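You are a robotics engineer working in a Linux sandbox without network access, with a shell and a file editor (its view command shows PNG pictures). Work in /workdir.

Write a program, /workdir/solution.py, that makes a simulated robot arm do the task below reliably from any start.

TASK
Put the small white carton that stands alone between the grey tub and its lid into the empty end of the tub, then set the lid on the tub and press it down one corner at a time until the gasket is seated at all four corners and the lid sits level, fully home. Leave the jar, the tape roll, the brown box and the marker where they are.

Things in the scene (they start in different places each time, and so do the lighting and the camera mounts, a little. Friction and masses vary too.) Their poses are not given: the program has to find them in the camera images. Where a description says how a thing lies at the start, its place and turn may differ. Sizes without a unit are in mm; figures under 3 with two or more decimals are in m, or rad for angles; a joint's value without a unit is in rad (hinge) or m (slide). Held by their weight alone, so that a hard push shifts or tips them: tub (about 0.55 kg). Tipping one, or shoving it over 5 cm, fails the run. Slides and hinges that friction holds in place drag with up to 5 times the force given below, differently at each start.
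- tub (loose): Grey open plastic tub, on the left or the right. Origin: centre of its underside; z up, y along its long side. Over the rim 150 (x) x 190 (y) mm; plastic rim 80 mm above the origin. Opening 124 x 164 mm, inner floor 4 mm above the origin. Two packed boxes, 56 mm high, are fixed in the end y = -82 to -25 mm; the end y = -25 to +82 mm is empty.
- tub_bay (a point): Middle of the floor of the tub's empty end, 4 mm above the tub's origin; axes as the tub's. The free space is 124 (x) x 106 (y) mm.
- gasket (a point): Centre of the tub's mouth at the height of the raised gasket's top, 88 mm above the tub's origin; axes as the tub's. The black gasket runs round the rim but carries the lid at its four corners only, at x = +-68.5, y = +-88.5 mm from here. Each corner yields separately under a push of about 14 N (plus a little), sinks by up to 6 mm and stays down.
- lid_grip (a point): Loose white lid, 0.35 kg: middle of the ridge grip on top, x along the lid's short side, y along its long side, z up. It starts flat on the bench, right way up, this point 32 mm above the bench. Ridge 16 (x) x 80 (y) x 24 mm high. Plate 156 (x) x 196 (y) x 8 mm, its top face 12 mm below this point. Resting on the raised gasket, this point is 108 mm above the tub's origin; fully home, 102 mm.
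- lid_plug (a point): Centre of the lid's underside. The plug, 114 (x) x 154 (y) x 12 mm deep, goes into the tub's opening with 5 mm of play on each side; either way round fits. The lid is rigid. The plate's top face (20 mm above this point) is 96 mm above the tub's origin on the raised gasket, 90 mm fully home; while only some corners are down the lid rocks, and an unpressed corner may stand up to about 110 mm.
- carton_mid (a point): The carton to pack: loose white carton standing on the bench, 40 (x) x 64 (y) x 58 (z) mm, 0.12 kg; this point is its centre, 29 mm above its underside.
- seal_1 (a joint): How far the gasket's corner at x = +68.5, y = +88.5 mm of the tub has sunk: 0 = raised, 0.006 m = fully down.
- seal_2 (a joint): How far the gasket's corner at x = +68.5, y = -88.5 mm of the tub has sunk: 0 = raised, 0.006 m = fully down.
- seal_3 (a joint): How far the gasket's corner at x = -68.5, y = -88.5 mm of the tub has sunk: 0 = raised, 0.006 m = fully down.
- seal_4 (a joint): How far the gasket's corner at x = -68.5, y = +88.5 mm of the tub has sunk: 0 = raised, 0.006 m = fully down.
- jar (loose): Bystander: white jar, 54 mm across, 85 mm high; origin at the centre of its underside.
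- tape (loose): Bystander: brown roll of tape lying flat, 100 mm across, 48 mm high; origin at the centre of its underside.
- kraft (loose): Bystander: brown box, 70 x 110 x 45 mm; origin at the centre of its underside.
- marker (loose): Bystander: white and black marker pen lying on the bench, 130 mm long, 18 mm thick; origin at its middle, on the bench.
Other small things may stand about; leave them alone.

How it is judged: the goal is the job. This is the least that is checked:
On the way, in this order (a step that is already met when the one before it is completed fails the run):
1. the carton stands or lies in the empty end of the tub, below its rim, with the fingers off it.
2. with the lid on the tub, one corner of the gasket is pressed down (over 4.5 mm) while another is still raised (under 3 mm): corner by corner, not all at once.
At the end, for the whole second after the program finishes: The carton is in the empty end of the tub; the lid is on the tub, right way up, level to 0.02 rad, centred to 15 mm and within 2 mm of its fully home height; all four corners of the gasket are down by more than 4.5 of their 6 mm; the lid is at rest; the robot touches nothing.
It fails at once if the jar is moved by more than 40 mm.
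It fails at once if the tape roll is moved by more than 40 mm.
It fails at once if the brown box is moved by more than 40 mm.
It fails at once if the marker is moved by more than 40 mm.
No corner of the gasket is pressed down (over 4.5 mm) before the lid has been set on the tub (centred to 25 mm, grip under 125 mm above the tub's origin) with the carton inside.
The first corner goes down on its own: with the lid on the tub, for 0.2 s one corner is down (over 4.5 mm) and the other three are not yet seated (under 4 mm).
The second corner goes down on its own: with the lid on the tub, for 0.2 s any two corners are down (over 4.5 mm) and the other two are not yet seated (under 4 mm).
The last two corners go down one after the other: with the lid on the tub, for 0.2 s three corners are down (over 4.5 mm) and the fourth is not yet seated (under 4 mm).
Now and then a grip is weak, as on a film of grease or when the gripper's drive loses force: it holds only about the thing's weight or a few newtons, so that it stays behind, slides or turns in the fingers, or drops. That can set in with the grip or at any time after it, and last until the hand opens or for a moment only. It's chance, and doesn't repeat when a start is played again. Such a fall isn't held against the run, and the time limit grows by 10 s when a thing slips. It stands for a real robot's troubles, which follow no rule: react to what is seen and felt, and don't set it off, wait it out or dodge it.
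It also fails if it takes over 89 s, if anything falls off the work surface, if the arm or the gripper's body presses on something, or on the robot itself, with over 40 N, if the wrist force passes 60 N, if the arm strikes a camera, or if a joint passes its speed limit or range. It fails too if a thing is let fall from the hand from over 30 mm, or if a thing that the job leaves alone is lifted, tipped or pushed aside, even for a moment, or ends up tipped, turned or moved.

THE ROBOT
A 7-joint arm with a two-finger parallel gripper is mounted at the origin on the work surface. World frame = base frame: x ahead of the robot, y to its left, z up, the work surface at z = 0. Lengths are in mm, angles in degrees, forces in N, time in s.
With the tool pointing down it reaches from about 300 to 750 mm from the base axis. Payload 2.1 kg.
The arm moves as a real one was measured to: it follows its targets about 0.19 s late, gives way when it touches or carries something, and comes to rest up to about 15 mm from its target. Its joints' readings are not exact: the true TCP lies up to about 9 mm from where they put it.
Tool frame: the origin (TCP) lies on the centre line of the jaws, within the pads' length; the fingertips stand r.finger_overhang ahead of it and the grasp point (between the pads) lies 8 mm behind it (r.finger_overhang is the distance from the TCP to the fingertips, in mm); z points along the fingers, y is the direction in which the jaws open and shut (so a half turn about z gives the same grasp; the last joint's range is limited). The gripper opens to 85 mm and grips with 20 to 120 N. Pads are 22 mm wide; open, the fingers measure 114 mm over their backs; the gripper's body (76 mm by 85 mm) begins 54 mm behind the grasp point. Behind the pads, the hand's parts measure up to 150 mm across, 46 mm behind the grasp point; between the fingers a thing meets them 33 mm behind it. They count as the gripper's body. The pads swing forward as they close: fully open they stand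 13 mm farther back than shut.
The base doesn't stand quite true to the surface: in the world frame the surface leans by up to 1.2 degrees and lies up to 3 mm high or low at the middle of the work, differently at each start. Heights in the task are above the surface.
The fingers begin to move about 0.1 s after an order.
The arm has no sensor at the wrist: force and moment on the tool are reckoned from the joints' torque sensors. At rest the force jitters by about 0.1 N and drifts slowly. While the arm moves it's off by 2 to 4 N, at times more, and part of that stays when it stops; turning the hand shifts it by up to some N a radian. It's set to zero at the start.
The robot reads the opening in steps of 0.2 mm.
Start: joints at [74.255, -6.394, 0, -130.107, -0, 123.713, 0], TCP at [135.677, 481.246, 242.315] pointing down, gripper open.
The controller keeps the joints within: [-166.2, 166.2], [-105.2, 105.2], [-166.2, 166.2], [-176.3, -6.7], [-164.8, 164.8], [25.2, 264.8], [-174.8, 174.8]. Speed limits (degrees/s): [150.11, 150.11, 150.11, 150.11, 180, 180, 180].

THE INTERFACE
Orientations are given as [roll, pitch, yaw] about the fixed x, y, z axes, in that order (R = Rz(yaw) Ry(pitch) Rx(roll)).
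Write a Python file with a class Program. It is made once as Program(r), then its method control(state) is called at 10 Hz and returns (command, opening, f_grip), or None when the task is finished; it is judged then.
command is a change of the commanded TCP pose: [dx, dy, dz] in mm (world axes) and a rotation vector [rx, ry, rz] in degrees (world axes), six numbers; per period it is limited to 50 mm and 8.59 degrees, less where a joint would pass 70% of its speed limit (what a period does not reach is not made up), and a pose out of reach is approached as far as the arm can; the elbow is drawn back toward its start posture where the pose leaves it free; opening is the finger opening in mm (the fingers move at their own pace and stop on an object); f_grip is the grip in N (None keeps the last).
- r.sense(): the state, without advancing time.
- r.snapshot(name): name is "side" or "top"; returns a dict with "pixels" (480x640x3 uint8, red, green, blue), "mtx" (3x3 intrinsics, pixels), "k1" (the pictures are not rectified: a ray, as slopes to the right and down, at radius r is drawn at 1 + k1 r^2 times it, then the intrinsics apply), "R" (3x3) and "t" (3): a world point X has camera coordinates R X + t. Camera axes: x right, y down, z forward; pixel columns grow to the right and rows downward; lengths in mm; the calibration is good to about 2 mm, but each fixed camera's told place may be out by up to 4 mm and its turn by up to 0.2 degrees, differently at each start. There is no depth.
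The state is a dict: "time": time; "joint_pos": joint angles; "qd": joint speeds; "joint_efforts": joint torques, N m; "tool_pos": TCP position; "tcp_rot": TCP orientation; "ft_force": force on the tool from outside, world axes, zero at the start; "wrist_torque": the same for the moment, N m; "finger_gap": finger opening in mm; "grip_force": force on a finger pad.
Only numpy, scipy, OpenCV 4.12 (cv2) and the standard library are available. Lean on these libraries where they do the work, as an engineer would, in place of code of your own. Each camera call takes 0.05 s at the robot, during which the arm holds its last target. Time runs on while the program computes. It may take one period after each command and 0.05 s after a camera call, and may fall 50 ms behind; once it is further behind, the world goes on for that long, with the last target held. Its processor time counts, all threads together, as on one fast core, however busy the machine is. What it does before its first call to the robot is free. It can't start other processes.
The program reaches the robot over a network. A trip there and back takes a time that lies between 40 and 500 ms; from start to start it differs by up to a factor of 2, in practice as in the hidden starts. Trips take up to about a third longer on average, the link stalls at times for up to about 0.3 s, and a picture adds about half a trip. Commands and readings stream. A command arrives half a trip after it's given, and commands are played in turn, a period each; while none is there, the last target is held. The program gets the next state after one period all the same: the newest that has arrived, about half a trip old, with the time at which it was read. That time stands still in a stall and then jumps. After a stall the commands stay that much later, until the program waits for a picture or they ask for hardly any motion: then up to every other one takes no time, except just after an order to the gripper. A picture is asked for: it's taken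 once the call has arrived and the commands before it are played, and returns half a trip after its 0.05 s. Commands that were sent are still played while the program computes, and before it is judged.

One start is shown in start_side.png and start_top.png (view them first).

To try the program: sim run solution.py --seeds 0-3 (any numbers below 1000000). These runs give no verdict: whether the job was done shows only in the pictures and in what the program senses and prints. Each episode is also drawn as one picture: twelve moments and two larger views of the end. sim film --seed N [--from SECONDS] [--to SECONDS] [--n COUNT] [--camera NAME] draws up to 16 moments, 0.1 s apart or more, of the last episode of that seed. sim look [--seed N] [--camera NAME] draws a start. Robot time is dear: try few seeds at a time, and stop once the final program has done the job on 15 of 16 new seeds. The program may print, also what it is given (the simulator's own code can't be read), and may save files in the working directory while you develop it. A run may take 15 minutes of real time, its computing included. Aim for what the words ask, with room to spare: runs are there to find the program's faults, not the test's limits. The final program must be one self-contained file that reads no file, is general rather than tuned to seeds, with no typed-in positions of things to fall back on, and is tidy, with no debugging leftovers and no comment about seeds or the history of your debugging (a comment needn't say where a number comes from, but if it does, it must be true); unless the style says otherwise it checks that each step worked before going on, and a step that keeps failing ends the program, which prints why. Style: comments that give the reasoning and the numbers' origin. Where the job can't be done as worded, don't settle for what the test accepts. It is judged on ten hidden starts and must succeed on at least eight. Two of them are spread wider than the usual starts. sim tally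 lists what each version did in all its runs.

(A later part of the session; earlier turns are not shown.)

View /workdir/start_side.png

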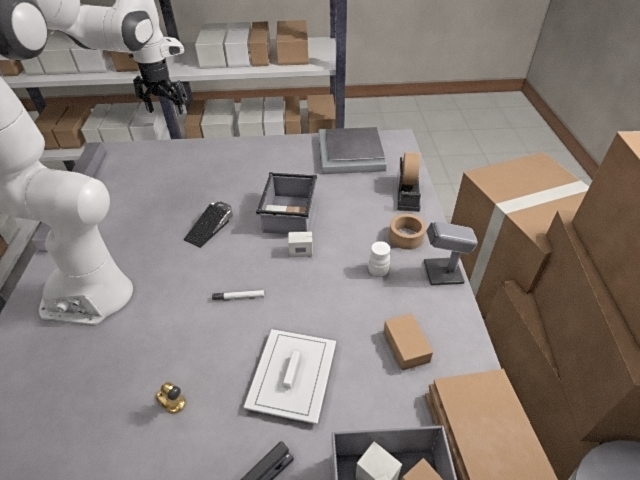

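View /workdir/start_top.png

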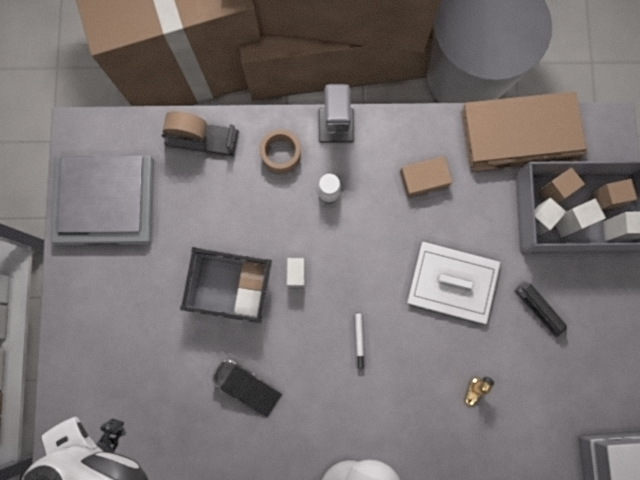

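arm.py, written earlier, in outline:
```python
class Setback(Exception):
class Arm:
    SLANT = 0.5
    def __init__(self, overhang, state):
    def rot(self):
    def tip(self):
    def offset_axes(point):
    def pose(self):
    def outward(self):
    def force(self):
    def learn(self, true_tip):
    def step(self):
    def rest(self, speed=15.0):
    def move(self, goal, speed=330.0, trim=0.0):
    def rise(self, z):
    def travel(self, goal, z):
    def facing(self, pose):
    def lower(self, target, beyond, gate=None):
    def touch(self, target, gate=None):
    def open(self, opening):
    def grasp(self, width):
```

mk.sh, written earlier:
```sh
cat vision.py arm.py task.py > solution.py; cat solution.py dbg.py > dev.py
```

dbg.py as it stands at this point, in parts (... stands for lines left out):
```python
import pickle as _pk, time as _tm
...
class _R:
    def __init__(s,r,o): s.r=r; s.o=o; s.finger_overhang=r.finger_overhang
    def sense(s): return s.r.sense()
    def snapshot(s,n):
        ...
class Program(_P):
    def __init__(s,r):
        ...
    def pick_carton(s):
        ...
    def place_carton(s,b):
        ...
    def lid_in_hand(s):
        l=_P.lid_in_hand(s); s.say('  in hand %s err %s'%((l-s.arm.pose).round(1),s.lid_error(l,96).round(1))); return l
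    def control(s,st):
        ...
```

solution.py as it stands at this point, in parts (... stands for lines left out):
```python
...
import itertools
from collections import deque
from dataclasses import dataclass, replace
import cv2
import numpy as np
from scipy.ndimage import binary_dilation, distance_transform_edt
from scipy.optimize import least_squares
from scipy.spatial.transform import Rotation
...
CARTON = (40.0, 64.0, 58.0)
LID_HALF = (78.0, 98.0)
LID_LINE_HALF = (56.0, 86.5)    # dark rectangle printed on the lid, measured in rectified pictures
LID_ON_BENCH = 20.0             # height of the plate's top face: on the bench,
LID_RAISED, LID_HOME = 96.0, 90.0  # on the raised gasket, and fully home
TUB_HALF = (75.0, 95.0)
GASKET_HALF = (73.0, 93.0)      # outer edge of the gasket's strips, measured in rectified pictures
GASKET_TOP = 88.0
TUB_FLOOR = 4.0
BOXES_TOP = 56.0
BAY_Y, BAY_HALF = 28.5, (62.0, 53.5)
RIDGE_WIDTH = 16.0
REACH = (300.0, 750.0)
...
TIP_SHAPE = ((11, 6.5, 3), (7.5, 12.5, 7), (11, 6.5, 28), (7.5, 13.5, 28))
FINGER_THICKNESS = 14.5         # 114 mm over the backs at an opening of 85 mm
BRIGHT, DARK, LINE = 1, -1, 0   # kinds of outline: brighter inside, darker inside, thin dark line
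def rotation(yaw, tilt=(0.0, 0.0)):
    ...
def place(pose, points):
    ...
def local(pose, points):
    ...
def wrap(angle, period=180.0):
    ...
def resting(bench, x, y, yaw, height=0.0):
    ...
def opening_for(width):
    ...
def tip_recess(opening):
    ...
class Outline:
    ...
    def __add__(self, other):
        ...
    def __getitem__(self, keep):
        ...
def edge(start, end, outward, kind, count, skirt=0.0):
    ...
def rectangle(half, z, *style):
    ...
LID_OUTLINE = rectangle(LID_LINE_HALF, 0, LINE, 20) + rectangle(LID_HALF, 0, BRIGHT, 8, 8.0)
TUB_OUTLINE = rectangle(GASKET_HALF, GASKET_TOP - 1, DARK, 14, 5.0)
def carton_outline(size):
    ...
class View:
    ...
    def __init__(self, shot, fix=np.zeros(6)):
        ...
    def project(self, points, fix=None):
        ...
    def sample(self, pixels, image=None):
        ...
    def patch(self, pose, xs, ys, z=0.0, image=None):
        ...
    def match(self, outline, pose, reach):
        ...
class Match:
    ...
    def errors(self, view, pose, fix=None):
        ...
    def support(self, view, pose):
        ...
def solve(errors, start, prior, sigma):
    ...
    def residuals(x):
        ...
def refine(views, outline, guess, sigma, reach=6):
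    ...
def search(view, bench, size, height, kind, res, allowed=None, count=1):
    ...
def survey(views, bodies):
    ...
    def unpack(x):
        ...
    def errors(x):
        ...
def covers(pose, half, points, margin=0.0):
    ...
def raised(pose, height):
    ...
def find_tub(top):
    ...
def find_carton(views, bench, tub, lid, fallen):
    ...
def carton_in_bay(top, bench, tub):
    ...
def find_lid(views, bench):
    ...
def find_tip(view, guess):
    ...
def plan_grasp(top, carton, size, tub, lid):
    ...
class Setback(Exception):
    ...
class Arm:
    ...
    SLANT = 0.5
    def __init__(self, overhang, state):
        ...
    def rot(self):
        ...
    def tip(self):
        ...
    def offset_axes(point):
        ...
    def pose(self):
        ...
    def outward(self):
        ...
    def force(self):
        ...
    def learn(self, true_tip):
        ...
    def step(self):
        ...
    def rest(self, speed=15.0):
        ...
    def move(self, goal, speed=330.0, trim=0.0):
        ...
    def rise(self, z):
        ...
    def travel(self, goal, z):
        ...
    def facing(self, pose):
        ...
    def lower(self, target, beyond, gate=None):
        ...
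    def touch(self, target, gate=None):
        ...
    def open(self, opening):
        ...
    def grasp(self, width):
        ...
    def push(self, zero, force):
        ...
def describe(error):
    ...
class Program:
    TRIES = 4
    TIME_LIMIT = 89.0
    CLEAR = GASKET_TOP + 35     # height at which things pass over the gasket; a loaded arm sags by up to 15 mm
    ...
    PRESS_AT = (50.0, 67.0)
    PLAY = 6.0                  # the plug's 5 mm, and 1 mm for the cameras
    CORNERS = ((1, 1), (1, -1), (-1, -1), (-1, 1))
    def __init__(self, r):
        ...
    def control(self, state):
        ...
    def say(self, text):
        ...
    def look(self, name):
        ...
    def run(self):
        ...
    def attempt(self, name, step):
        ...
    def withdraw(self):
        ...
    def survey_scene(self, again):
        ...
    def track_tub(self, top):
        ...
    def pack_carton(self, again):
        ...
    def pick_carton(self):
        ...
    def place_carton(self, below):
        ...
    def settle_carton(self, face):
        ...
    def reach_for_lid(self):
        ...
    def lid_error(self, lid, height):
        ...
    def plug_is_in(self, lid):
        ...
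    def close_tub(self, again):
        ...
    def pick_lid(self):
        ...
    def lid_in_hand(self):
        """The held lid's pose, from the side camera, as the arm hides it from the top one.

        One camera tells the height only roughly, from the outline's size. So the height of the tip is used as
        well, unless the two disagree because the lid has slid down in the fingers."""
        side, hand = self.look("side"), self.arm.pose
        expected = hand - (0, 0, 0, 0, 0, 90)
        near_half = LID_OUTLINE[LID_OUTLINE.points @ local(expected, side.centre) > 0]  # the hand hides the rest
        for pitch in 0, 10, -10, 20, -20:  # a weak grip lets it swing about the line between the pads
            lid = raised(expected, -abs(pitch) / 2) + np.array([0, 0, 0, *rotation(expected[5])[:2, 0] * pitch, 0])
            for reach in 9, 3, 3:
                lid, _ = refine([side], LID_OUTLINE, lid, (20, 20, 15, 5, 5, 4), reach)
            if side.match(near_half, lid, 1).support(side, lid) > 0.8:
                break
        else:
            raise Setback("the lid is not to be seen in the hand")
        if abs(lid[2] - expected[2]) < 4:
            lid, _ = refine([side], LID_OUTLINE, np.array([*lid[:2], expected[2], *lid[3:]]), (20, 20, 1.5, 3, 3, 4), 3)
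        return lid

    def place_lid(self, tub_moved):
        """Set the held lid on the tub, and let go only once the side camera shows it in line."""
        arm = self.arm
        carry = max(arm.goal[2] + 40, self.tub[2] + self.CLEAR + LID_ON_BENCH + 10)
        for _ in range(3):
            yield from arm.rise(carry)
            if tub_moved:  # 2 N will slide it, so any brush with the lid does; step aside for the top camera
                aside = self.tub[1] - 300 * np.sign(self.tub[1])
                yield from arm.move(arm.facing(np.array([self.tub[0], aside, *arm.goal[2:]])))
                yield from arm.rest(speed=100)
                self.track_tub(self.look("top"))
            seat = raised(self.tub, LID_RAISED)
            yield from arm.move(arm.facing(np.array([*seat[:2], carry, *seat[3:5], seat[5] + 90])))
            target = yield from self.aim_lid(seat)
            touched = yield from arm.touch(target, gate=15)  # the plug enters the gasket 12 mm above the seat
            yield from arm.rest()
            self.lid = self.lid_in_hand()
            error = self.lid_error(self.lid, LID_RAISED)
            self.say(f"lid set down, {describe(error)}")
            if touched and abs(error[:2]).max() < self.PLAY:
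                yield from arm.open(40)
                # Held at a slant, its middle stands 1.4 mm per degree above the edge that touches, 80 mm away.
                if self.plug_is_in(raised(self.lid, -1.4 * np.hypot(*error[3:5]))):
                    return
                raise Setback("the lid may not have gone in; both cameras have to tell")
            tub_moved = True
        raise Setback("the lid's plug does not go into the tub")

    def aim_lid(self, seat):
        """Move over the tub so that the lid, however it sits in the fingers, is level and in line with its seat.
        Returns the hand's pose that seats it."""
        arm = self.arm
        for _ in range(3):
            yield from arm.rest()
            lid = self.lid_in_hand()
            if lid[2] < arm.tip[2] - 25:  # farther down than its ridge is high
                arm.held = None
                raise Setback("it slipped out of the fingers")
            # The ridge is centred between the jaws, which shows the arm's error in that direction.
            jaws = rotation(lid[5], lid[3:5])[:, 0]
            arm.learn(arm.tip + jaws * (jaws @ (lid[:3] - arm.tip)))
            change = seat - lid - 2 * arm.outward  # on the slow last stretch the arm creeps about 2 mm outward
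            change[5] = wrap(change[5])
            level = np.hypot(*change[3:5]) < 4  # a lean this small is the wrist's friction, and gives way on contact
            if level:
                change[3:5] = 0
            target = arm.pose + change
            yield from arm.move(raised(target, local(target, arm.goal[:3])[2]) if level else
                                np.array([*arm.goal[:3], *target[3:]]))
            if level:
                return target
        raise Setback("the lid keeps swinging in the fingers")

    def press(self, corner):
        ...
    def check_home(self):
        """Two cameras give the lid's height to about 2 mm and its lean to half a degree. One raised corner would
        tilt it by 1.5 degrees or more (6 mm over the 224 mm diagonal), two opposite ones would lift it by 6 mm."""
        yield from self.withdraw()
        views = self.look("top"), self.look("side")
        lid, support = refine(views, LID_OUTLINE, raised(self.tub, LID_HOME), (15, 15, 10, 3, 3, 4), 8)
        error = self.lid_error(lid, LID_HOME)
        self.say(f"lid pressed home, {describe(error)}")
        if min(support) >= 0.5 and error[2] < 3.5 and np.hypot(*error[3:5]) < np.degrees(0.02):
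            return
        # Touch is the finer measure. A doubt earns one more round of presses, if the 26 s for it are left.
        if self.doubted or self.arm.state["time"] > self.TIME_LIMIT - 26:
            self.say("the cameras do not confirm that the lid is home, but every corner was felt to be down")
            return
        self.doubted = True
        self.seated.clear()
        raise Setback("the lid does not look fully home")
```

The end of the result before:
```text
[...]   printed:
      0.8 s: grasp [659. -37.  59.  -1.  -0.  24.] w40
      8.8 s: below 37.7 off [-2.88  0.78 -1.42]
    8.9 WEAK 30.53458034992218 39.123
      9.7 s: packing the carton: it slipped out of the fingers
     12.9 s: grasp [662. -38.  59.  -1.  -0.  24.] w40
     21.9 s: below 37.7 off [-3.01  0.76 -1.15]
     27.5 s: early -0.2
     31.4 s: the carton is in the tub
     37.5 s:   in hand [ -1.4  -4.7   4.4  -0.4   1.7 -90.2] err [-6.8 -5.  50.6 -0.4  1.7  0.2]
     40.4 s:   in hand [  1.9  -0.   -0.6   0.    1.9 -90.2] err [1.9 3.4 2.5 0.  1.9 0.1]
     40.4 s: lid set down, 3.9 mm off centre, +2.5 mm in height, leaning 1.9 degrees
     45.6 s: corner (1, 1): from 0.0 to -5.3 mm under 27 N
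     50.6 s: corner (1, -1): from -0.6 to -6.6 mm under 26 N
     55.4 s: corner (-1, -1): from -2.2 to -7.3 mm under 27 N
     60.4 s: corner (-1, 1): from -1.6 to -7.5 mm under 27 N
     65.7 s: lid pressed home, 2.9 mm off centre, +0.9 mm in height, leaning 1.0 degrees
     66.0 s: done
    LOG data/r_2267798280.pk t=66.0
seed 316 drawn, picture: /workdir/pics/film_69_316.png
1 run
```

```bash
cd /workdir && cat > t9.py <<'E'
import sys,pickle
from solution import *
np.set_printoptions(precision=2,suppress=True,linewidth=200)
L,S,tub=pickle.load(open(sys.argv[1],'rb')); print(tub)
V=[View(s['shot'],s['fix']) for s in S[-2:]]; print([v.fix for v in V])
h=raised(tub,90)
for vs in (V,V[:1],V[1:]):
    l,sup=refine(vs,LID_OUTLINE,h,(15,15,10,3,3,4),8); print(l-h,sup)
l,sup=refine(V,LID_OUTLINE,h,(15,15,10,3,3,4),8); ims=[]
for v in V:
    c=v.project(l[None,:3])[0]; im=cv2.getRectSubPix(v.shot['pixels'],(130,130),tuple(map(float,np.rint(c))))
    im=cv2.resize(im,None,fx=6,fy=6,interpolation=cv2.INTER_CUBIC)[:,:,::-1].copy()
    m=v.match(LID_OUTLINE,l,1)
    for p in m.pixels: cv2.circle(im,tuple(np.rint((p-np.rint(c)+65)*6).astype(int)),2,(0,0,255),-1)
    ims.append(im)
cv2.imwrite('pics/z.png',np.hstack(ims))
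E
python3 t9.py data/r_2267798280.pk
```

View /workdir/pics/z.png

```text
[560.48 215.64  -2.19  -0.72  -0.12   0.51]
[array([ 0.87, -0.08,  0.19, -0.08,  0.04,  0.11]), array([-0.95,  0.06, -0.96,  0.03, -0.02, -0.1 ])]
[-0.32  2.92  0.9   0.06 -0.95  0.13] [np.float64(1.0), np.float64(0.9125)]
[-0.78  2.77  2.81 -0.58 -1.14  0.  ] [np.float64(1.0)]
[-0.11 -0.58  3.86 -0.07 -0.32  0.33] [np.float64(0.9125)]
```

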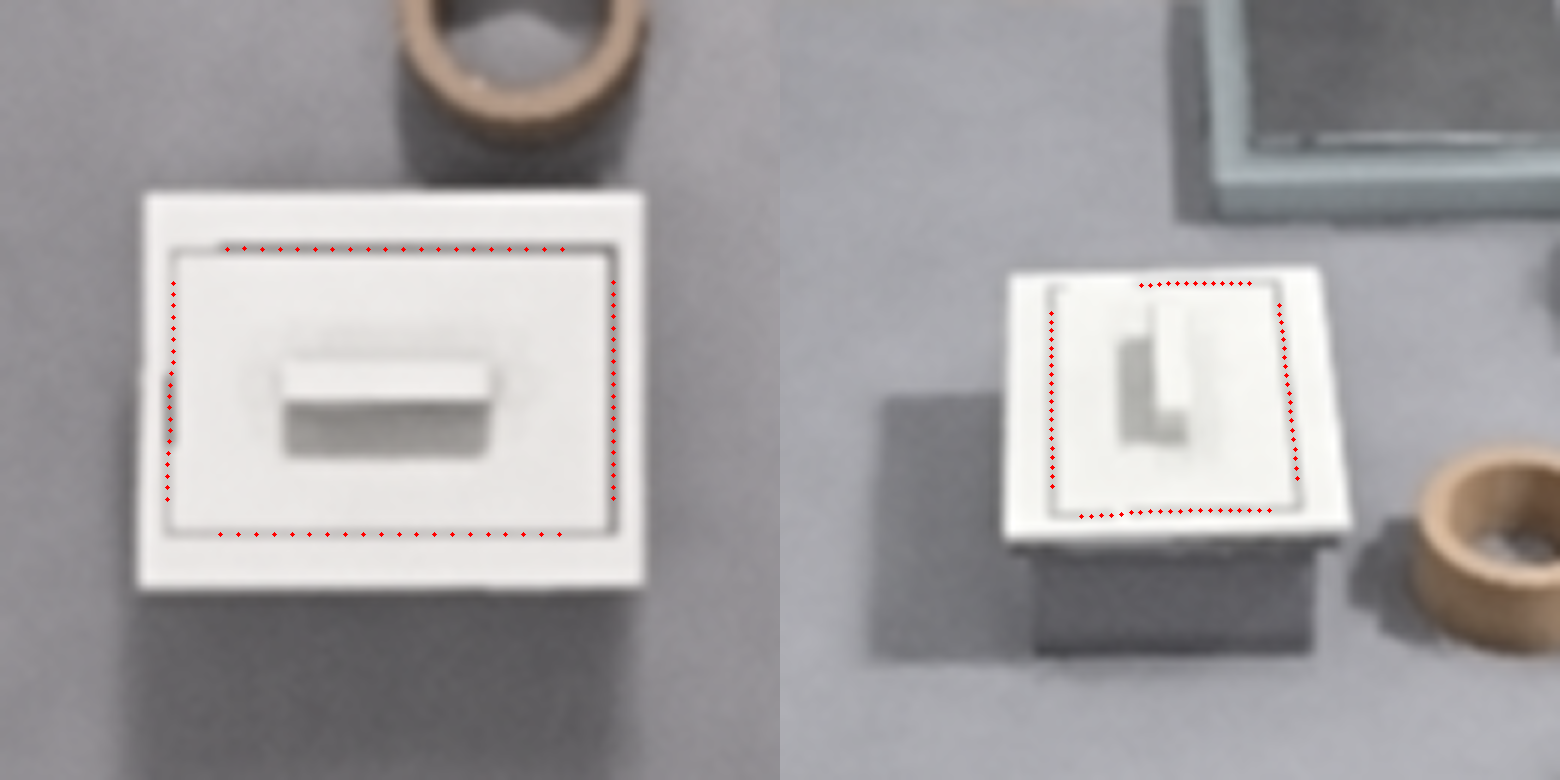

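```bash
cd /workdir && python3 - <<'E'
def sub(f,a,b):
    s=open(f).read(); assert s.count(a)==1,(f,a,s.count(a)); open(f,'w').write(s.replace(a,b))
t='task.py'
sub(t,'''        """Two cameras give the lid's height to about 2 mm and its lean to half a degree. One raised corner would
        tilt it by 1.5 degrees or more (6 mm over the 224 mm diagonal), two opposite ones would lift it by 6 mm."""''',
'''        """One raised corner would tilt the lid by 1.5 degrees or more (6 mm over the 224 mm diagonal), two opposite
        ones would lift it by 6 mm. Two cameras give its height to about 2 mm and its lean to about half a degree,
        but over twice that when its edges run along the pixel rows, where rounding errors do not average out."""''')
E
sh mk.sh; awk 'length>120' solution.py; python3 -m pyflakes solution.py; sed 's/np.degrees(0.02)/0/' solution.py > doubt.py; md5sum solution.py
(sim run doubt.py --seeds 316 > o0 2>&1 & sim run solution.py --seeds 401-402 > o1 2>&1 & sim run solution.py --seeds 403-404 > o2 2>&1 & wait); cat o0 o1 o2 | grep -v drawn
```

```text
5df4d0e76cc75b3d77e662ec5a342d80  solution.py
seed 316: ran (77.7 s, 0.83 s of it while the program computed)
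  peaks (forces smoothed over 0.04 s; joint_speed as a share of its limit): {'wrist_N': 27.71, 'joint_speed': 0.58}
  printed:
     18.9 s: the carton is in the tub
     27.9 s: closing the tub: the lid is not to be seen in the hand
     50.9 s: lid set down, 2.1 mm off centre, +3.8 mm in height, leaning 3.8 degrees
     56.1 s: corner (1, 1): from 0.0 to -5.1 mm under 27 N
     61.1 s: corner (1, -1): from -0.5 to -6.6 mm under 27 N
     65.8 s: corner (-1, -1): from -2.2 to -7.3 mm under 27 N
     70.7 s: corner (-1, 1): from -1.5 to -7.4 mm under 26 N
     76.0 s: lid pressed home, 2.6 mm off centre, +1.2 mm in height, leaning 0.1 degrees
     76.0 s: the cameras do not confirm that the lid is home, but every corner was felt to be down
     76.3 s: done
1 run
seed 401: ran (61.98 s, 0.66 s of it while the program computed)
  peaks (forces smoothed over 0.04 s; joint_speed as a share of its limit): {'wrist_N': 29.04, 'joint_speed': 0.53}
  printed:
     16.6 s: the carton is in the tub
     20.1 s: closing the tub: it slipped out of the fingers
     37.6 s: lid set down, 1.6 mm off centre, +2.4 mm in height, leaning 1.3 degrees
     43.0 s: corner (1, 1): from 0.0 to -4.9 mm under 28 N
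     48.1 s: corner (1, -1): from -0.3 to -6.2 mm under 27 N
     52.7 s: corner (-1, -1): from -1.2 to -6.4 mm under 27 N
     57.5 s: corner (-1, 1): from -0.9 to -6.6 mm under 26 N
     60.3 s: lid pressed home, 1.7 mm off centre, +1.2 mm in height, leaning 0.0 degrees
     60.6 s: done
seed 402: ran (52.76 s, 0.53 s of it while the program computed)
  peaks (forces smoothed over 0.04 s; joint_speed as a share of its limit): {'wrist_N': 28.7, 'joint_speed': 0.6}
  printed:
     17.8 s: the carton is in the tub
     27.6 s: lid set down, 2.0 mm off centre, +4.0 mm in height, leaning 1.0 degrees
     32.7 s: corner (1, 1): from 0.0 to -5.1 mm under 27 N
     37.6 s: corner (1, -1): from 0.7 to -5.3 mm under 27 N
     42.2 s: corner (-1, -1): from -0.5 to -5.6 mm under 26 N
     47.0 s: corner (-1, 1): from -1.2 to -6.7 mm under 27 N
     51.1 s: lid pressed home, 2.9 mm off centre, +1.6 mm in height, leaning 0.2 degrees
     51.4 s: done
2 run
seed 403: ran (52.81 s, 0.61 s of it while the program computed)
  peaks (forces smoothed over 0.04 s; joint_speed as a share of its limit): {'wrist_N': 30.03, 'joint_speed': 0.29}
  printed:
     16.9 s: the carton is in the tub
     26.3 s: lid set down, 2.3 mm off centre, +1.4 mm in height, leaning 1.4 degrees
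     31.4 s: corner (1, 1): from 0.0 to -5.2 mm under 27 N
     36.4 s: corner (1, -1): from 0.1 to -5.9 mm under 27 N
     41.2 s: corner (-1, -1): from 0.3 to -5.0 mm under 26 N
     46.0 s: corner (-1, 1): from -0.0 to -5.9 mm under 27 N
     51.1 s: lid pressed home, 1.3 mm off centre, +1.6 mm in height, leaning 0.7 degrees
     51.4 s: done
seed 404: ran (54.85 s, 0.4 s of it while the program computed)
  peaks (forces smoothed over 0.04 s; joint_speed as a share of its limit): {'wrist_N': 29.52, 'joint_speed': 0.58}
  printed:
     18.4 s: the carton is in the tub
     28.0 s: lid set down, 0.4 mm off centre, +2.0 mm in height, leaning 0.8 degrees
     33.1 s: corner (1, 1): from 0.0 to -5.0 mm under 26 N
     38.1 s: corner (1, -1): from -0.1 to -6.1 mm under 27 N
     42.9 s: corner (-1, -1): from -1.7 to -6.8 mm under 27 N
     47.8 s: corner (-1, 1): from -1.4 to -7.3 mm under 27 N
     53.1 s: lid pressed home, 2.3 mm off centre, +1.4 mm in height, leaning 0.1 degrees
     53.4 s: done
2 run
```

```bash
cd /workdir && cat > t10.py <<'E'
import sys,pickle,types
from solution import *
np.set_printoptions(precision=1,suppress=True,linewidth=200)
for f in sys.argv[1:]:
    L,S,tub=pickle.load(open(f,'rb')); 
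    for s in S[2:]:
        if s['name']!='side' or not 10<s['gap']<20: continue
        side=View(s['shot'],s['fix']); expected=np.r_[s['tip'],tub[3:5],s['rot'][2]-90]
        near=LID_OUTLINE[LID_OUTLINE.points @ local(expected, side.centre) > 0]; o=[]
        for pitch in 0,10,-10,20,-20:
            lid = raised(expected, -abs(pitch) / 2) + np.array([0, 0, 0, *rotation(expected[5])[:2, 0] * pitch, 0])
            for reach in 9, 3, 3: lid, _ = refine([side], LID_OUTLINE, lid, (20, 20, 15, 5, 5, 4), reach)
            o.append('%.2f(%4.1f %4.1f %4.1f)'%(side.match(near,lid,1).support(side,lid),*(lid-expected)[1:4]))
        print(f[-13:],'%.1f'%s['t'],*o)
E
python3 t10.py $(ls -t data/r_*.pk | head -16)
```

```text
2267798280.pk 37.3 1.00(-7.8  3.9 -0.4) 1.00(-7.7  3.9 -0.4) 1.00(-1.8  4.5  3.2) 1.00(-34.1  3.4 -13.9) 1.00(-1.5  4.3  3.3)
2267798280.pk 40.2 1.00( 4.1 -4.3  0.2) 1.00(-1.8 -4.7 -3.4) 1.00( 9.4 -3.7  3.8) 1.00(-1.9 -4.7 -3.4) 1.00(12.7 -3.1  6.2)
1284000549.pk 34.8 1.00(-2.0  0.0  0.5) 1.00(-1.9 -0.1  0.5) 1.00(-2.2  0.1  0.5) 1.00( 0.4 20.6 16.8) 1.00(-5.3 -1.2 -2.0)
1284000549.pk 38.1 1.00( 0.3 -0.5  0.5) 1.00( 2.4  1.0  2.7) 1.00(-1.5 -1.5 -1.1) 1.00( 3.0 17.9 15.5) 1.00(-23.7 -7.1 -15.2)
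1264758697.pk 25.8 1.00(-1.4 -0.6 -0.4) 1.00(-1.2 -0.7 -0.4) 1.00(-1.4 -0.6 -0.4) 0.50(-10.6 -4.0  3.5) 1.00(-1.6 -0.5 -0.5)
1264758697.pk 29.1 1.00(-0.4 -1.3 -0.7) 1.00( 2.3 -1.1  1.0) 1.00(-17.4 -2.5 -10.4) 0.50(-3.0 -2.3  2.8) 1.00(-2.8 -1.3 -2.0)
1117210283.pk 35.3 1.00( 3.7  0.7 -0.1) 1.00( 4.6  3.2  2.4) 1.00( 3.1 -0.7 -1.5) 1.00( 4.6  7.5  5.5) 1.00( 2.7 -1.4 -2.3)
1117210283.pk 38.4 1.00( 0.9 -0.1  0.7) 1.00( 1.5  4.8  4.8) 1.00(-0.0 -1.9 -1.2) 1.00( 1.4  5.0  4.8) 1.00(-0.5 -2.9 -2.3)
1112735967.pk 38.8 1.00( 5.6 -1.8 -0.3) 1.00( 6.6  1.3  2.9) 1.00( 5.6 -1.8 -0.3) 0.57(-7.1  4.2  4.8) 1.00( 5.5 -1.7 -0.3)
1112735967.pk 41.9 1.00( 1.7 -0.5  0.1) 1.00( 2.8  3.2  4.0) 1.00( 0.2 -3.9 -3.6) 1.00( 2.6  6.6  6.4) 1.00( 0.2 -3.9 -3.6)
_537975154.pk 60.1 1.00( 0.7  1.2  3.1) 1.00( 1.9  3.6  5.3) 1.00(-5.1 -2.9 -2.5) 0.40(-32.0 -12.2 17.5) 1.00(-13.0 -6.1 -8.3)
_537975154.pk 60.8 1.00( 5.3 -1.2 -0.3) 1.00( 8.3  1.9  3.2) 1.00( 0.4 -3.4 -4.1) 0.33(-23.5 -16.4 16.4) 1.00(-15.5 -7.4 -13.8)
_537975154.pk 61.4 1.00( 5.0 -0.5 -3.9) 1.00( 5.4 -0.7 -3.8) 1.00(-5.0 -1.7 -9.3) 0.40(-26.2 -10.8 18.4) 1.00(-24.8 -3.6 -19.1)
_537975154.pk 64.5 1.00( 2.3 -2.0 -3.1) 1.00( 5.4 -0.8 -0.8) 1.00(-11.0 -4.5 -11.1) 0.80(-40.7  9.2  9.6) 1.00(-17.9 -4.8 -14.5)
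_537975154.pk 68.5 1.00( 1.7 -1.7 -3.2) 1.00( 2.2 -1.9 -3.1) 1.00(-13.1 -2.4 -10.6) 0.40(-44.0 -0.6 17.8) 1.00(-17.3 -2.7 -12.6)
_537975154.pk 69.2 1.00( 2.8  2.1  1.9) 1.00( 2.9  2.1  1.9) 1.00(-7.1 -0.4 -4.6) 0.38(-31.4 -8.5 19.8) 1.00(-20.5 -2.4 -12.0)
_537975154.pk 72.4 1.00( 5.7  1.1  2.0) 1.00(-14.6  7.0  7.4) 1.00(-13.2 -4.6 -11.1) 1.00(-14.6  6.9  7.4) 1.00(-3.6 -2.5 -5.2)
_537975154.pk 76.5 1.00( 1.2 -1.0 -0.5) 1.00( 5.6  1.4  3.4) 1.00(-13.4 -4.1 -9.4) 0.38(-44.6 -10.7  9.2) 1.00(-13.5 -4.1 -9.4)
_537975154.pk 79.6 1.00( 1.0 -1.6 -2.0) 1.00(-13.9  6.6  8.1) 1.00(-1.0 -2.1 -3.4) 1.00(-13.8  6.5  8.1) 1.00(-21.0 -4.8 -14.7)
_519930342.pk 35.5 1.00( 3.6 -0.3 -1.3) 1.00( 4.3  4.6  2.6) 1.00( 3.4 -1.7 -2.3) 1.00( 4.3  4.6  2.6) 1.00(-14.9 -10.0 -20.1)
_519930342.pk 38.9 1.00( 1.0  0.8  0.9) 1.00( 0.5  7.6  5.1) 1.00( 0.4 -2.3 -1.7) 1.00( 0.5  7.6  5.1) 1.00( 0.0 -3.4 -2.7)
_519930342.pk 42.8 1.00( 3.3  0.1 -0.7) 1.00( 3.0 11.6  6.9) 1.00( 2.8 -1.0 -1.9) 1.00( 3.0 11.6  6.9) 1.00( 2.4 -1.7 -2.6)
_519930342.pk 45.8 1.00( 0.6  1.7  1.0) 1.00( 0.0  7.6  4.5) 1.00( 0.1 -1.7 -1.6) 1.00(-0.0  7.6  4.5) 1.00(-0.3 -2.7 -2.6)
_519930342.pk 49.5 1.00( 3.7  0.3 -0.3) 1.00( 4.2  4.2  2.7) 1.00( 3.3 -1.1 -1.6) 1.00( 4.2  4.3  2.7) 1.00( 3.0 -2.0 -2.4)
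_519930342.pk 52.6 1.00( 1.3  0.7  1.0) 1.00( 0.8  7.1  5.0) 1.00( 0.8 -2.7 -1.7) 1.00( 0.8  7.1  5.0) 1.00( 0.3 -4.2 -3.0)
_519930342.pk 69.0 1.00( 3.9 -0.3 -0.8) 1.00( 3.1 12.4  7.2) 1.00( 3.4 -1.0 -1.6) 0.50(-13.6 -3.2  3.5) 1.00( 3.0 -1.8 -2.5)
_519930342.pk 71.9 1.00( 0.7  1.3  0.9) 1.00( 0.7  1.3  0.9) 1.00( 0.5 -2.3 -1.6) 1.00( 0.5  4.7  3.0) 1.00(-17.4 -13.1 -20.9)
_519930342.pk 75.6 1.00( 4.0 -0.5 -0.6) 1.00( 4.4  4.1  2.9) 1.00( 3.7 -1.5 -1.6) 0.53(-0.2 -8.0  2.9) 1.00( 3.2 -2.1 -2.3)
_519930342.pk 78.8 1.00( 1.3  1.0  1.2) 1.00( 0.6  7.8  5.3) 1.00( 1.0 -2.3 -1.2) 1.00( 0.6  7.6  5.2) 1.00(-16.8 -13.4 -20.7)
_519930342.pk 82.5 1.00( 3.8  0.2 -0.3) 1.00( 3.5 10.4  6.6) 1.00( 3.4 -1.2 -1.6) 0.55(-2.3 -2.1  5.4) 1.00( 3.0 -1.9 -2.4)
_519930342.pk 85.6 1.00( 1.3  0.8  1.2) 1.00( 0.9  7.3  5.3) 1.00( 0.8 -2.8 -1.6) 1.00( 0.9  7.3  5.3) 1.00(-18.4 -12.6 -21.5)
_506832568.pk 23.8 1.00( 4.2 -1.6  0.3) 1.00( 4.7  0.9  2.6) 1.00( 4.2 -1.6  0.3) 1.00( 5.1  2.4  4.2) 1.00( 4.1 -1.6  0.2)
_506832568.pk 26.6 1.00( 0.1 -0.7 -0.1) 1.00( 1.6  5.2  6.1) 1.00(-1.2 -4.0 -3.6) 1.00( 1.1  6.1  6.1) 1.00(-1.2 -4.0 -3.6)
_506832568.pk 73.5 1.00( 1.6 -6.5 -1.1) 1.00( 2.2 -1.7  2.9) 1.00( 1.6 -6.5 -1.1) 1.00( 2.2 -1.5  3.0) 1.00( 1.6 -6.5 -1.1)
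_506832568.pk 76.6 1.00( 0.4 -6.1 -0.7) 1.00( 1.3 -4.4  1.5) 1.00(-1.3 -8.8 -4.2) 1.00( 1.7 -2.2  3.6) 1.00(-1.3 -8.8 -4.2)
_457480547.pk 23.2 1.00(-0.4 -1.0 -0.5) 1.00(-0.1 -1.1 -0.4) 1.00(-0.4 -1.0 -0.5) 1.00( 3.9 -0.3  2.3) 1.00(-0.7 -0.9 -0.5)
_457480547.pk 26.9 1.00(-3.1  0.8 -1.0) 1.00( 0.2  1.2  1.1) 1.00(-3.1  0.8 -1.0) 0.50(-3.1 -2.6  3.8) 1.00(-3.3  0.9 -1.1)
_457480547.pk 30.6 1.00(-0.1 -1.4  0.0) 1.00( 2.9 -0.6  2.2) 1.00(-0.2 -1.4  0.0) 1.00( 4.3 -0.2  3.3) 1.00(-0.3 -1.3 -0.0)
_457480547.pk 33.7 1.00( 1.7 -1.2  0.9) 1.00( 4.0 -0.8  2.5) 1.00(-16.8 -3.3 -10.2) 1.00( 6.2 -0.2  4.2) 1.00(-16.8 -3.2 -10.2)
_457480547.pk 37.5 1.00(-0.3 -1.2 -0.0) 1.00( 3.0 -0.6  2.2) 1.00(-0.3 -1.2  0.0) 0.50(-5.4 -2.7  3.3) 1.00(-0.5 -1.1 -0.1)
_457480547.pk 40.6 1.00( 0.2 -1.9 -0.3) 1.00( 3.1 -1.4  1.6) 1.00(-17.8 -3.5 -10.8) 0.55(-11.0 -4.0  5.1) 1.00(-17.8 -3.5 -10.8)
_177828916.pk 20.1 1.00( 0.2  0.2  0.2) 0.38(-16.8 -22.3  4.0) 1.00( 0.2  0.2  0.2) 0.35(-13.6 -27.4  5.4) 0.97(10.7 -18.1  1.9)
_177828916.pk 22.9 1.00( 0.8  1.0  0.1) 1.00( 5.1  5.4  5.7) 1.00( 0.8  1.1  0.1) 0.47(-27.0 -3.9  8.5) 1.00(-23.0 -5.6 -16.4)
_177828916.pk 26.3 1.00( 0.5  1.6  0.0) 1.00( 2.4  3.0  2.2) 1.00( 0.4  1.7  0.0) 0.65(-15.1  5.1  5.9) 1.00(-6.6 -1.1 -5.9)
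_171015416.pk 19.7 1.00(-1.5 -1.4  0.0) 1.00(-1.5 -1.4  0.0) 1.00(-52.6 49.5 -2.8) 1.00(-1.4 -1.5  0.1) 0.85(-57.9 51.0 -2.4)
_171015416.pk 22.7 1.00( 3.1 -2.0 -2.0) 1.00(-2.5 -3.9 -8.5) 1.00( 5.3 -0.2  1.6) 1.00(-2.5 -3.9 -8.5) 0.62(-7.1 -0.8  2.4)
_171015416.pk 26.4 1.00( 3.4 -0.8  0.1) 1.00(-5.8 -4.7 -11.6) 1.00( 4.5  0.7  2.6) 1.00(-7.3 -4.9 -13.0) 1.00( 4.6 15.2 17.1)
_167853138.pk 19.9 1.00(-3.6  0.8  0.1) 1.00(-3.6  0.8  0.1) 1.00(-3.6  0.8  0.1) 1.00(-3.6  0.8  0.1) 1.00(-3.6  0.8  0.1)
_167853138.pk 22.6 1.00(-3.1  0.5  0.9) 1.00(-5.6  9.6  5.5) 1.00(-3.0 -5.8 -3.0) 1.00(-5.7  9.7  5.5) 1.00(-12.6 -15.2 -13.6)
_167853138.pk 25.6 1.00(-2.8  1.6 -0.2) 1.00(-3.2  8.2  3.9) 1.00(-2.7  1.4 -0.2) 1.00(-3.3  8.3  3.9) 1.00(-12.5 -8.1 -11.5)
9874881746.pk 30.1 1.00( 3.5  1.0  0.5) 1.00( 3.3  3.0  1.7) 1.00( 3.4 -0.5 -0.5) 1.00( 3.1  5.0  2.8) 1.00( 3.1 -1.5 -1.4)
9874881746.pk 33.3 1.00( 2.9 -0.1  0.4) 1.00( 2.9 -0.1  0.4) 1.00( 2.6 -2.1 -1.3) 1.00( 2.8  4.8  3.5) 1.00( 2.2 -3.1 -2.3)
9843600974.pk 22.5 1.00( 1.3 -0.0 -0.2) 1.00( 2.0  0.4  0.7) 1.00( 0.9 -0.2 -0.7) 1.00( 2.9  1.3  2.3) 1.00(-20.6 -4.7 -19.7)
9843600974.pk 25.6 1.00( 0.5  0.6 -0.8) 1.00( 1.5  1.4  0.7) 1.00(-0.0  0.3 -1.6) 1.00( 2.8  2.5  2.8) 1.00(-0.7  0.1 -2.4)
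```

```bash
cd /workdir && (sim run solution.py --seeds 405-406 > o1 2>&1 & sim run solution.py --seeds 407-408 > o2 2>&1 & sim run solution.py --seeds 409-410 > o3 2>&1 & wait); cat o1 o2 o3 | grep -v drawn
```

```text
seed 405: ran (52.38 s, 0.6 s of it while the program computed)
  peaks (forces smoothed over 0.04 s; joint_speed as a share of its limit): {'wrist_N': 29.59, 'joint_speed': 0.42}
  printed:
     17.2 s: the carton is in the tub
     26.9 s: lid set down, 0.7 mm off centre, +2.6 mm in height, leaning 0.8 degrees
     32.1 s: corner (1, 1): from 0.0 to -5.2 mm under 27 N
     37.0 s: corner (1, -1): from 0.8 to -5.4 mm under 26 N
     41.7 s: corner (-1, -1): from -0.7 to -6.1 mm under 26 N
     46.5 s: corner (-1, 1): from -1.7 to -7.5 mm under 27 N
     50.7 s: lid pressed home, 2.5 mm off centre, +1.5 mm in height, leaning 0.5 degrees
     51.0 s: done
seed 406: ran (49.8 s, 0.64 s of it while the program computed)
  peaks (forces smoothed over 0.04 s; joint_speed as a share of its limit): {'wrist_N': 28.17, 'joint_speed': 0.33}
  printed:
     16.7 s: the carton is in the tub
     26.0 s: lid set down, 4.3 mm off centre, +2.0 mm in height, leaning 4.0 degrees
     31.2 s: corner (1, 1): from 0.0 to -5.0 mm under 27 N
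     36.0 s: corner (1, -1): from -0.7 to -6.5 mm under 26 N
     40.6 s: corner (-1, -1): from -1.1 to -6.2 mm under 28 N
     45.4 s: corner (-1, 1): from -0.5 to -6.3 mm under 26 N
     48.1 s: lid pressed home, 5.7 mm off centre, +1.4 mm in height, leaning 0.5 degrees
     48.4 s: done
2 run
seed 407: ran (50.02 s, 0.52 s of it while the program computed)
  peaks (forces smoothed over 0.04 s; joint_speed as a share of its limit): {'wrist_N': 27.53, 'joint_speed': 0.32}
  printed:
     16.7 s: the carton is in the tub
     25.9 s: lid set down, 1.8 mm off centre, +1.4 mm in height, leaning 0.6 degrees
     31.0 s: corner (1, 1): from 0.0 to -5.0 mm under 27 N
     36.0 s: corner (1, -1): from -0.8 to -6.7 mm under 26 N
     40.5 s: corner (-1, -1): from -1.5 to -6.6 mm under 27 N
     45.4 s: corner (-1, 1): from -0.7 to -6.5 mm under 27 N
     48.3 s: lid pressed home, 2.7 mm off centre, +1.4 mm in height, leaning 0.6 degrees
     48.6 s: done
seed 408: ran (52.93 s, 0.53 s of it while the program computed)
  peaks (forces smoothed over 0.04 s; joint_speed as a share of its limit): {'wrist_N': 27.51, 'joint_speed': 0.59}
  printed:
     17.6 s: the carton is in the tub
     26.9 s: lid set down, 1.6 mm off centre, +2.6 mm in height, leaning 2.1 degrees
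     32.0 s: corner (1, 1): from 0.0 to -5.2 mm under 27 N
     36.8 s: corner (1, -1): from -0.1 to -6.0 mm under 26 N
     41.3 s: corner (-1, -1): from -0.9 to -5.9 mm under 26 N
     46.1 s: corner (-1, 1): from -0.9 to -6.6 mm under 27 N
     51.3 s: lid pressed home, 4.0 mm off centre, +1.3 mm in height, leaning 0.2 degrees
     51.6 s: done
2 run
seed 409: ran (54.02 s, 0.63 s of it while the program computed)
  peaks (forces smoothed over 0.04 s; joint_speed as a share of its limit): {'wrist_N': 28.86, 'joint_speed': 0.59}
  printed:
     18.2 s: the carton is in the tub
     27.9 s: lid set down, 0.2 mm off centre, +1.3 mm in height, leaning 1.4 degrees
     33.0 s: corner (1, 1): from 0.0 to -4.9 mm under 27 N
     37.7 s: corner (1, -1): from 0.2 to -5.7 mm under 27 N
     42.4 s: corner (-1, -1): from -0.8 to -6.0 mm under 27 N
     47.0 s: corner (-1, 1): from -1.0 to -6.7 mm under 26 N
     52.3 s: lid pressed home, 4.3 mm off centre, +1.0 mm in height, leaning 0.1 degrees
     52.6 s: done
seed 410: ran (74.26 s, 0.92 s of it while the program computed)
  peaks (forces smoothed over 0.04 s; joint_speed as a share of its limit): {'wrist_N': 28.7, 'joint_speed': 0.5}
  printed:
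     17.2 s: the carton is in the tub
     26.6 s: closing the tub: the lid is not to be seen in the hand
     49.5 s: lid set down, 2.7 mm off centre, +0.2 mm in height, leaning 0.4 degrees
     54.9 s: corner (1, 1): from 0.0 to -4.8 mm under 28 N
     59.8 s: corner (1, -1): from 0.4 to -5.4 mm under 26 N
     64.4 s: corner (-1, -1): from -0.1 to -5.5 mm under 26 N
     69.5 s: corner (-1, 1): from -0.6 to -6.5 mm under 26 N
     72.6 s: lid pressed home, 3.5 mm off centre, +0.6 mm in height, leaning 0.3 degrees
     72.9 s: done
2 run
```

```bash
cd /workdir && sim film --seed 410 --from 23 --to 26.4 --n 2 --camera side; sim run dev.py --seeds 410
```

```text
picture: /workdir/pics/part_5_410.png
seed 410: ran (74.45 s, 0.82 s of it while the program computed)
  peaks (forces smoothed over 0.04 s; joint_speed as a share of its limit): {'wrist_N': 29.07, 'joint_speed': 0.5}
  printed:
      0.9 s: grasp [577.  61.  60.   1.  -0. 106.] w40
      8.5 s: below 37.5 off [2.85 1.08 1.7 ]
     13.9 s: early -1.4
     17.3 s: the carton is in the tub
     23.6 s:   in hand [  1.3  -2.5  -0.4   1.    1.  -90.5] err [-1.1 -2.5 44.7  1.   1.  -1.1]
     26.7 s: closing the tub: the lid is not to be seen in the hand
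     46.2 s:   in hand [ -0.   -3.8  -0.4   0.    1.5 -90.1] err [-2.4 -4.5 45.1  0.   1.5 -0.9]
     49.6 s:   in hand [  0.5  -2.4   0.3  -0.   -0.2 -90.5] err [ 2.3  2.1  0.3 -0.  -0.2 -0.6]
     49.6 s: lid set down, 3.1 mm off centre, +0.3 mm in height, leaning 0.2 degrees
     55.0 s: corner (1, 1): from 0.0 to -4.9 mm under 28 N
     60.1 s: corner (1, -1): from 0.3 to -5.5 mm under 27 N
     64.7 s: corner (-1, -1): from -0.1 to -5.5 mm under 27 N
     69.7 s: corner (-1, 1): from -0.6 to -6.5 mm under 26 N
     72.8 s: lid pressed home, 3.7 mm off centre, +0.5 mm in height, leaning 0.4 degrees
     73.0 s: done
    LOG data/r_2885525486.pk t=73.0
seed 410 drawn, picture: /workdir/pics/film_81_410.png
1 run
```

```bash
cd /workdir && python3 t10.py data/r_2885525486.pk; cat > t11.py <<'E'
import sys,pickle
from solution import *
L,S,tub=pickle.load(open(sys.argv[1],'rb')); ims=[]
for s in S[2:]:
    if s['name']!='side' or not 10<s['gap']<20: continue
    v=View(s['shot'],s['fix']); l=np.r_[s['tip'],tub[3:5],s['rot'][2]-90]
    for reach in 9, 3, 3: l, _ = refine([v], LID_OUTLINE, l, (20, 20, 15, 5, 5, 4), reach)
    c=v.project(s['tip'][None])[0]; im=cv2.getRectSubPix(v.shot['pixels'],(90,90),tuple(map(float,np.rint(c))))
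    im=cv2.resize(im,None,fx=5,fy=5,interpolation=cv2.INTER_CUBIC)[:,:,::-1].copy(); raw=im.copy()
    for p in v.match(LID_OUTLINE,l,1).pixels: cv2.circle(im,tuple(np.rint((p-np.rint(c)+45)*5).astype(int)),2,(0,0,255),-1)
    ims.append(np.vstack([raw,im]))
cv2.imwrite('pics/z.png',np.hstack(ims))
E
python3 t11.py data/r_2885525486.pk
```

View /workdir/pics/z.png

```text
2885525486.pk 23.4 0.88(-0.0 -2.4  1.1) 0.88( 9.0 -0.4  7.3) 0.90(-0.0 -2.4  1.1) 0.50(-13.7 -2.2  6.9) 0.88(-12.6 -5.4 -6.9)
2885525486.pk 26.5 0.50( 9.5 -1.2  1.6) 0.50(-3.4 -2.9  1.9) 0.50( 0.7 -2.7 -0.2) 0.50(-10.8 -4.0  3.5) 0.50( 2.9 -2.9 -1.0)
2885525486.pk 46.0 0.95(-0.8 -2.5  0.1) 0.95( 5.1 -1.1  4.1) 0.95(-4.7 -2.9 -2.1) 0.55(-11.9 -3.5  2.6) 0.95(-6.3 -3.0 -2.9)
2885525486.pk 49.4 1.00(-4.0  1.2 -0.2) 0.97( 4.8  3.1  6.0) 1.00(-4.1  1.2 -0.2) 0.97( 9.2  5.0 10.1) 1.00(-4.1  1.2 -0.2)
```

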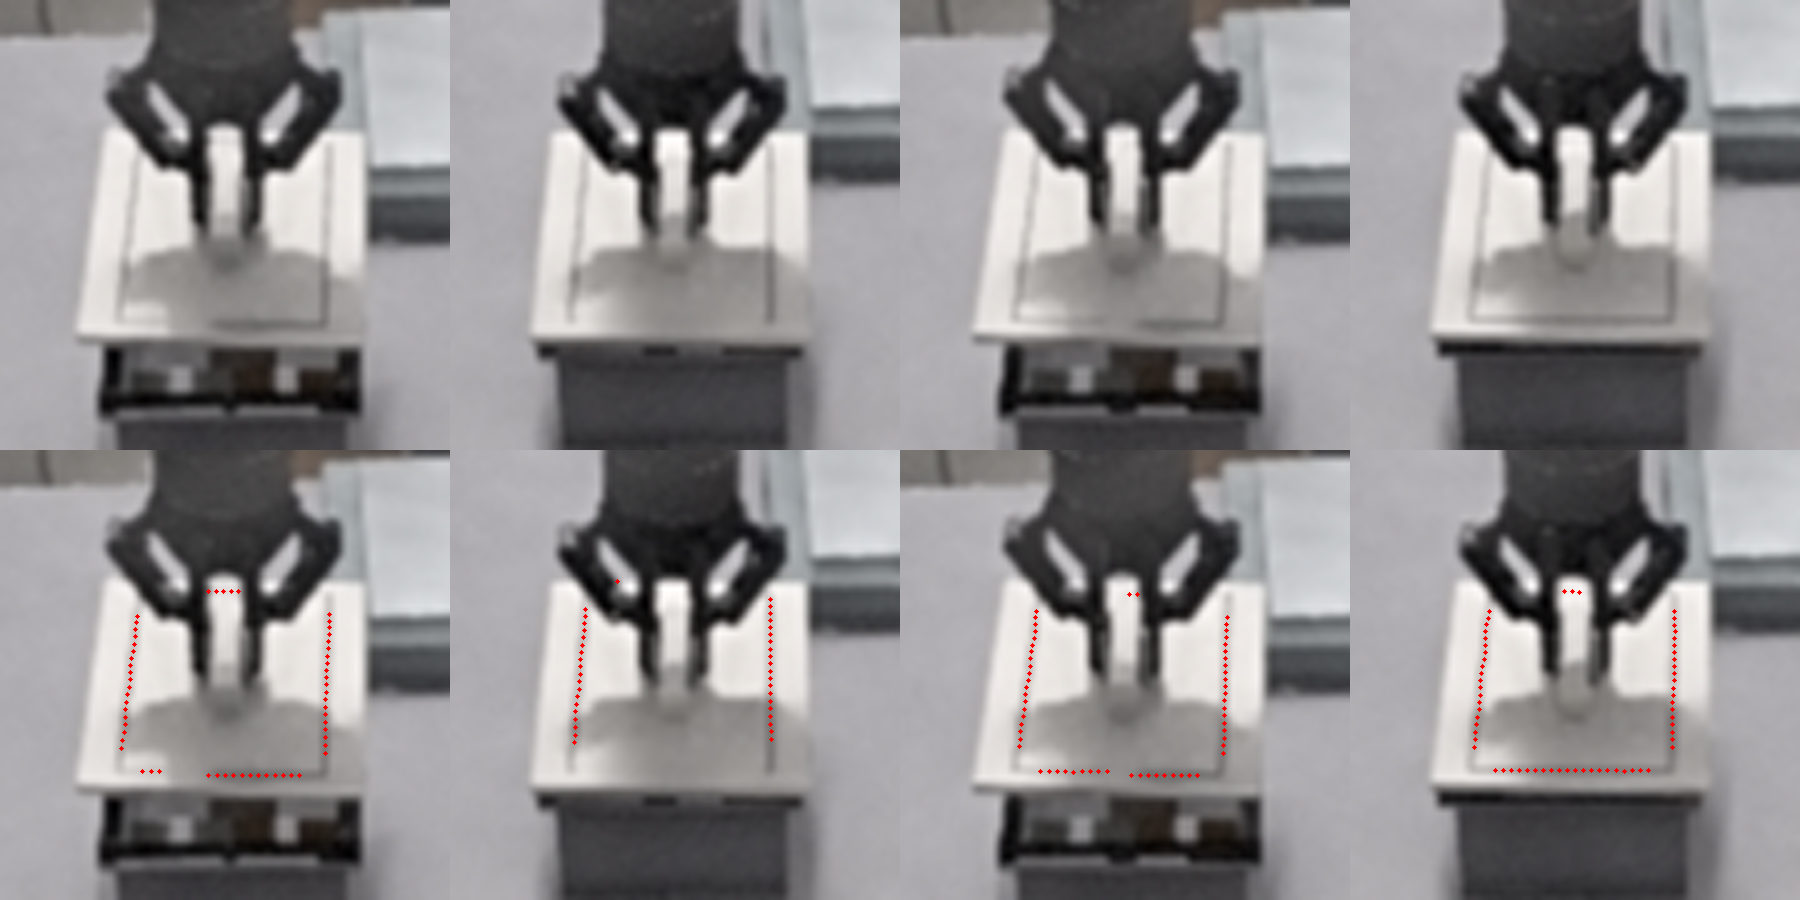

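```bash
cd /workdir && python3 - <<'E'
def sub(f,a,b):
    s=open(f).read(); assert s.count(a)==1,(f,a,s.count(a)); open(f,'w').write(s.replace(a,b))
t='task.py'
sub(t,'''        """The held lid's pose, from the side camera, as the arm hides it from the top one.
''','''        """The held lid's pose, from the side camera, as the arm hides it from the top one. None if it cannot be
        made out: its printed line is thinner than a pixel, and may vanish where it runs along a row of pixels.
''')
sub(t,'''            if side.match(near_half, lid, 1).support(side, lid) > 0.8:
                break
        else:
            raise Setback("the lid is not to be seen in the hand")
''','''            if side.match(near_half, lid, 1).support(side, lid) > 0.75:
                break
        else:
            return None
''')
sub(t,'''            self.lid = self.lid_in_hand()
            error = ''','''            lid = self.lid_in_hand()
            if lid is None:
                if touched and abs(local(target, arm.tip)[2]) < 8:  # it rests on the tub, so it is safe to let go
                    yield from arm.open(40)
                raise Setback("the side camera cannot make out the lid")
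            self.lid = lid
            error = ''')
sub(t,'''        for _ in range(3):
            yield from arm.rest()
            lid = self.lid_in_hand()
''','''        for _ in range(4):
            yield from arm.rest()
            lid = self.lid_in_hand()
            if lid is None:
                yield from arm.move(arm.goal + (0, 0, 0, 0, 0, 5))  # turn its line across the rows of pixels
                continue
''')
sub(t,'''"the lid keeps swinging in the fingers"''','''"the lid cannot be made out, or keeps swinging in the fingers"''')
sub(t,'''        """Set the held lid on the tub, and let go only once the side camera shows it in line."""''',
'''        """Set the held lid on the tub. If the side camera shows it out of line, lift it and try again."""''')
sub('dbg.py',"l=_P.lid_in_hand(s); s.say(","l=_P.lid_in_hand(s); l is None or s.say(")
E
sh mk.sh; awk 'length>120' solution.py; python3 -m pyflakes solution.py; md5sum solution.py
cat solution.py > blind.py; cat >> blind.py <<'E'

_B=Program
class Program(_B):
    n=0
    def lid_in_hand(s):
        l=_B.lid_in_hand(s); s.n+=1
        return None if s.n in (1,3) else l
E
(sim run blind.py --seeds 410 > o0 2>&1 & sim run solution.py --seeds 501-502 > o1 2>&1 & sim run solution.py --seeds 503-504 > o2 2>&1 & wait); cat o0 o1 o2 | grep -v drawn
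```

```text
33a9aa7b2d54d4468da186be10e9c817  solution.py
seed 410: ran (56.32 s, 1.17 s of it while the program computed)
  peaks (forces smoothed over 0.04 s; joint_speed as a share of its limit): {'wrist_N': 28.63, 'joint_speed': 0.5}
  printed:
     17.2 s: the carton is in the tub
     27.9 s: closing the tub: the side camera cannot make out the lid
     36.9 s: corner (1, 1): from 0.0 to -5.1 mm under 28 N
     41.9 s: corner (1, -1): from 0.2 to -5.7 mm under 26 N
     46.4 s: corner (-1, -1): from -0.4 to -5.7 mm under 27 N
     51.5 s: corner (-1, 1): from -1.0 to -6.7 mm under 27 N
     54.6 s: lid pressed home, 2.8 mm off centre, -0.4 mm in height, leaning 0.3 degrees
     54.9 s: done
1 run
seed 501: ran (61.77 s, 0.57 s of it while the program computed)
  peaks (forces smoothed over 0.04 s; joint_speed as a share of its limit): {'wrist_N': 29.88, 'joint_speed': 0.6}
  printed:
     17.1 s: the carton is in the tub
     20.6 s: closing the tub: it slipped out of the fingers
     36.9 s: lid set down, 5.0 mm off centre, +3.9 mm in height, leaning 1.4 degrees
     42.2 s: corner (1, 1): from 0.0 to -4.8 mm under 27 N
     47.4 s: corner (1, -1): from -0.1 to -5.9 mm under 26 N
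     52.1 s: corner (-1, -1): from -0.8 to -5.9 mm under 27 N
     56.9 s: corner (-1, 1): from -0.6 to -6.3 mm under 27 N
     60.1 s: lid pressed home, 2.1 mm off centre, +0.4 mm in height, leaning 0.2 degrees
     60.4 s: done
seed 502: ran (52.99 s, 0.53 s of it while the program computed)
  peaks (forces smoothed over 0.04 s; joint_speed as a share of its limit): {'wrist_N': 28.68, 'joint_speed': 0.56}
  printed:
     18.1 s: the carton is in the tub
     27.6 s: lid set down, 0.3 mm off centre, +3.2 mm in height, leaning 0.8 degrees
     32.8 s: corner (1, 1): from 0.0 to -5.2 mm under 26 N
     37.8 s: corner (1, -1): from 0.6 to -5.4 mm under 26 N
     42.4 s: corner (-1, -1): from -0.1 to -5.4 mm under 26 N
     47.2 s: corner (-1, 1): from -0.9 to -6.7 mm under 26 N
     51.3 s: lid pressed home, 0.8 mm off centre, +0.9 mm in height, leaning 0.1 degrees
     51.6 s: done
2 run
seed 503: ran (50.64 s, 0.52 s of it while the program computed)
  peaks (forces smoothed over 0.04 s; joint_speed as a share of its limit): {'wrist_N': 28.13, 'joint_speed': 0.51}
  printed:
     16.6 s: the carton is in the tub
     25.7 s: lid set down, 0.9 mm off centre, +5.2 mm in height, leaning 2.3 degrees
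     30.8 s: corner (1, 1): from 0.0 to -5.3 mm under 27 N
     35.6 s: corner (1, -1): from 0.6 to -5.5 mm under 26 N
     40.3 s: corner (-1, -1): from -1.1 to -6.3 mm under 28 N
     45.1 s: corner (-1, 1): from -1.9 to -7.5 mm under 27 N
     49.0 s: lid pressed home, 3.3 mm off centre, +1.8 mm in height, leaning 1.1 degrees
     49.2 s: done
seed 504: ran (51.89 s, 0.5 s of it while the program computed)
  peaks (forces smoothed over 0.04 s; joint_speed as a share of its limit): {'wrist_N': 28.32, 'joint_speed': 0.43}
  printed:
     16.9 s: the carton is in the tub
     26.5 s: lid set down, 1.3 mm off centre, +0.6 mm in height, leaning 0.5 degrees
     31.6 s: corner (1, 1): from 0.0 to -5.0 mm under 27 N
     36.6 s: corner (1, -1): from 0.3 to -5.7 mm under 27 N
     41.4 s: corner (-1, -1): from -0.4 to -5.9 mm under 26 N
     46.0 s: corner (-1, 1): from -1.0 to -6.7 mm under 26 N
     50.2 s: lid pressed home, 3.1 mm off centre, +1.6 mm in height, leaning 0.2 degrees
     50.5 s: done
2 run
```

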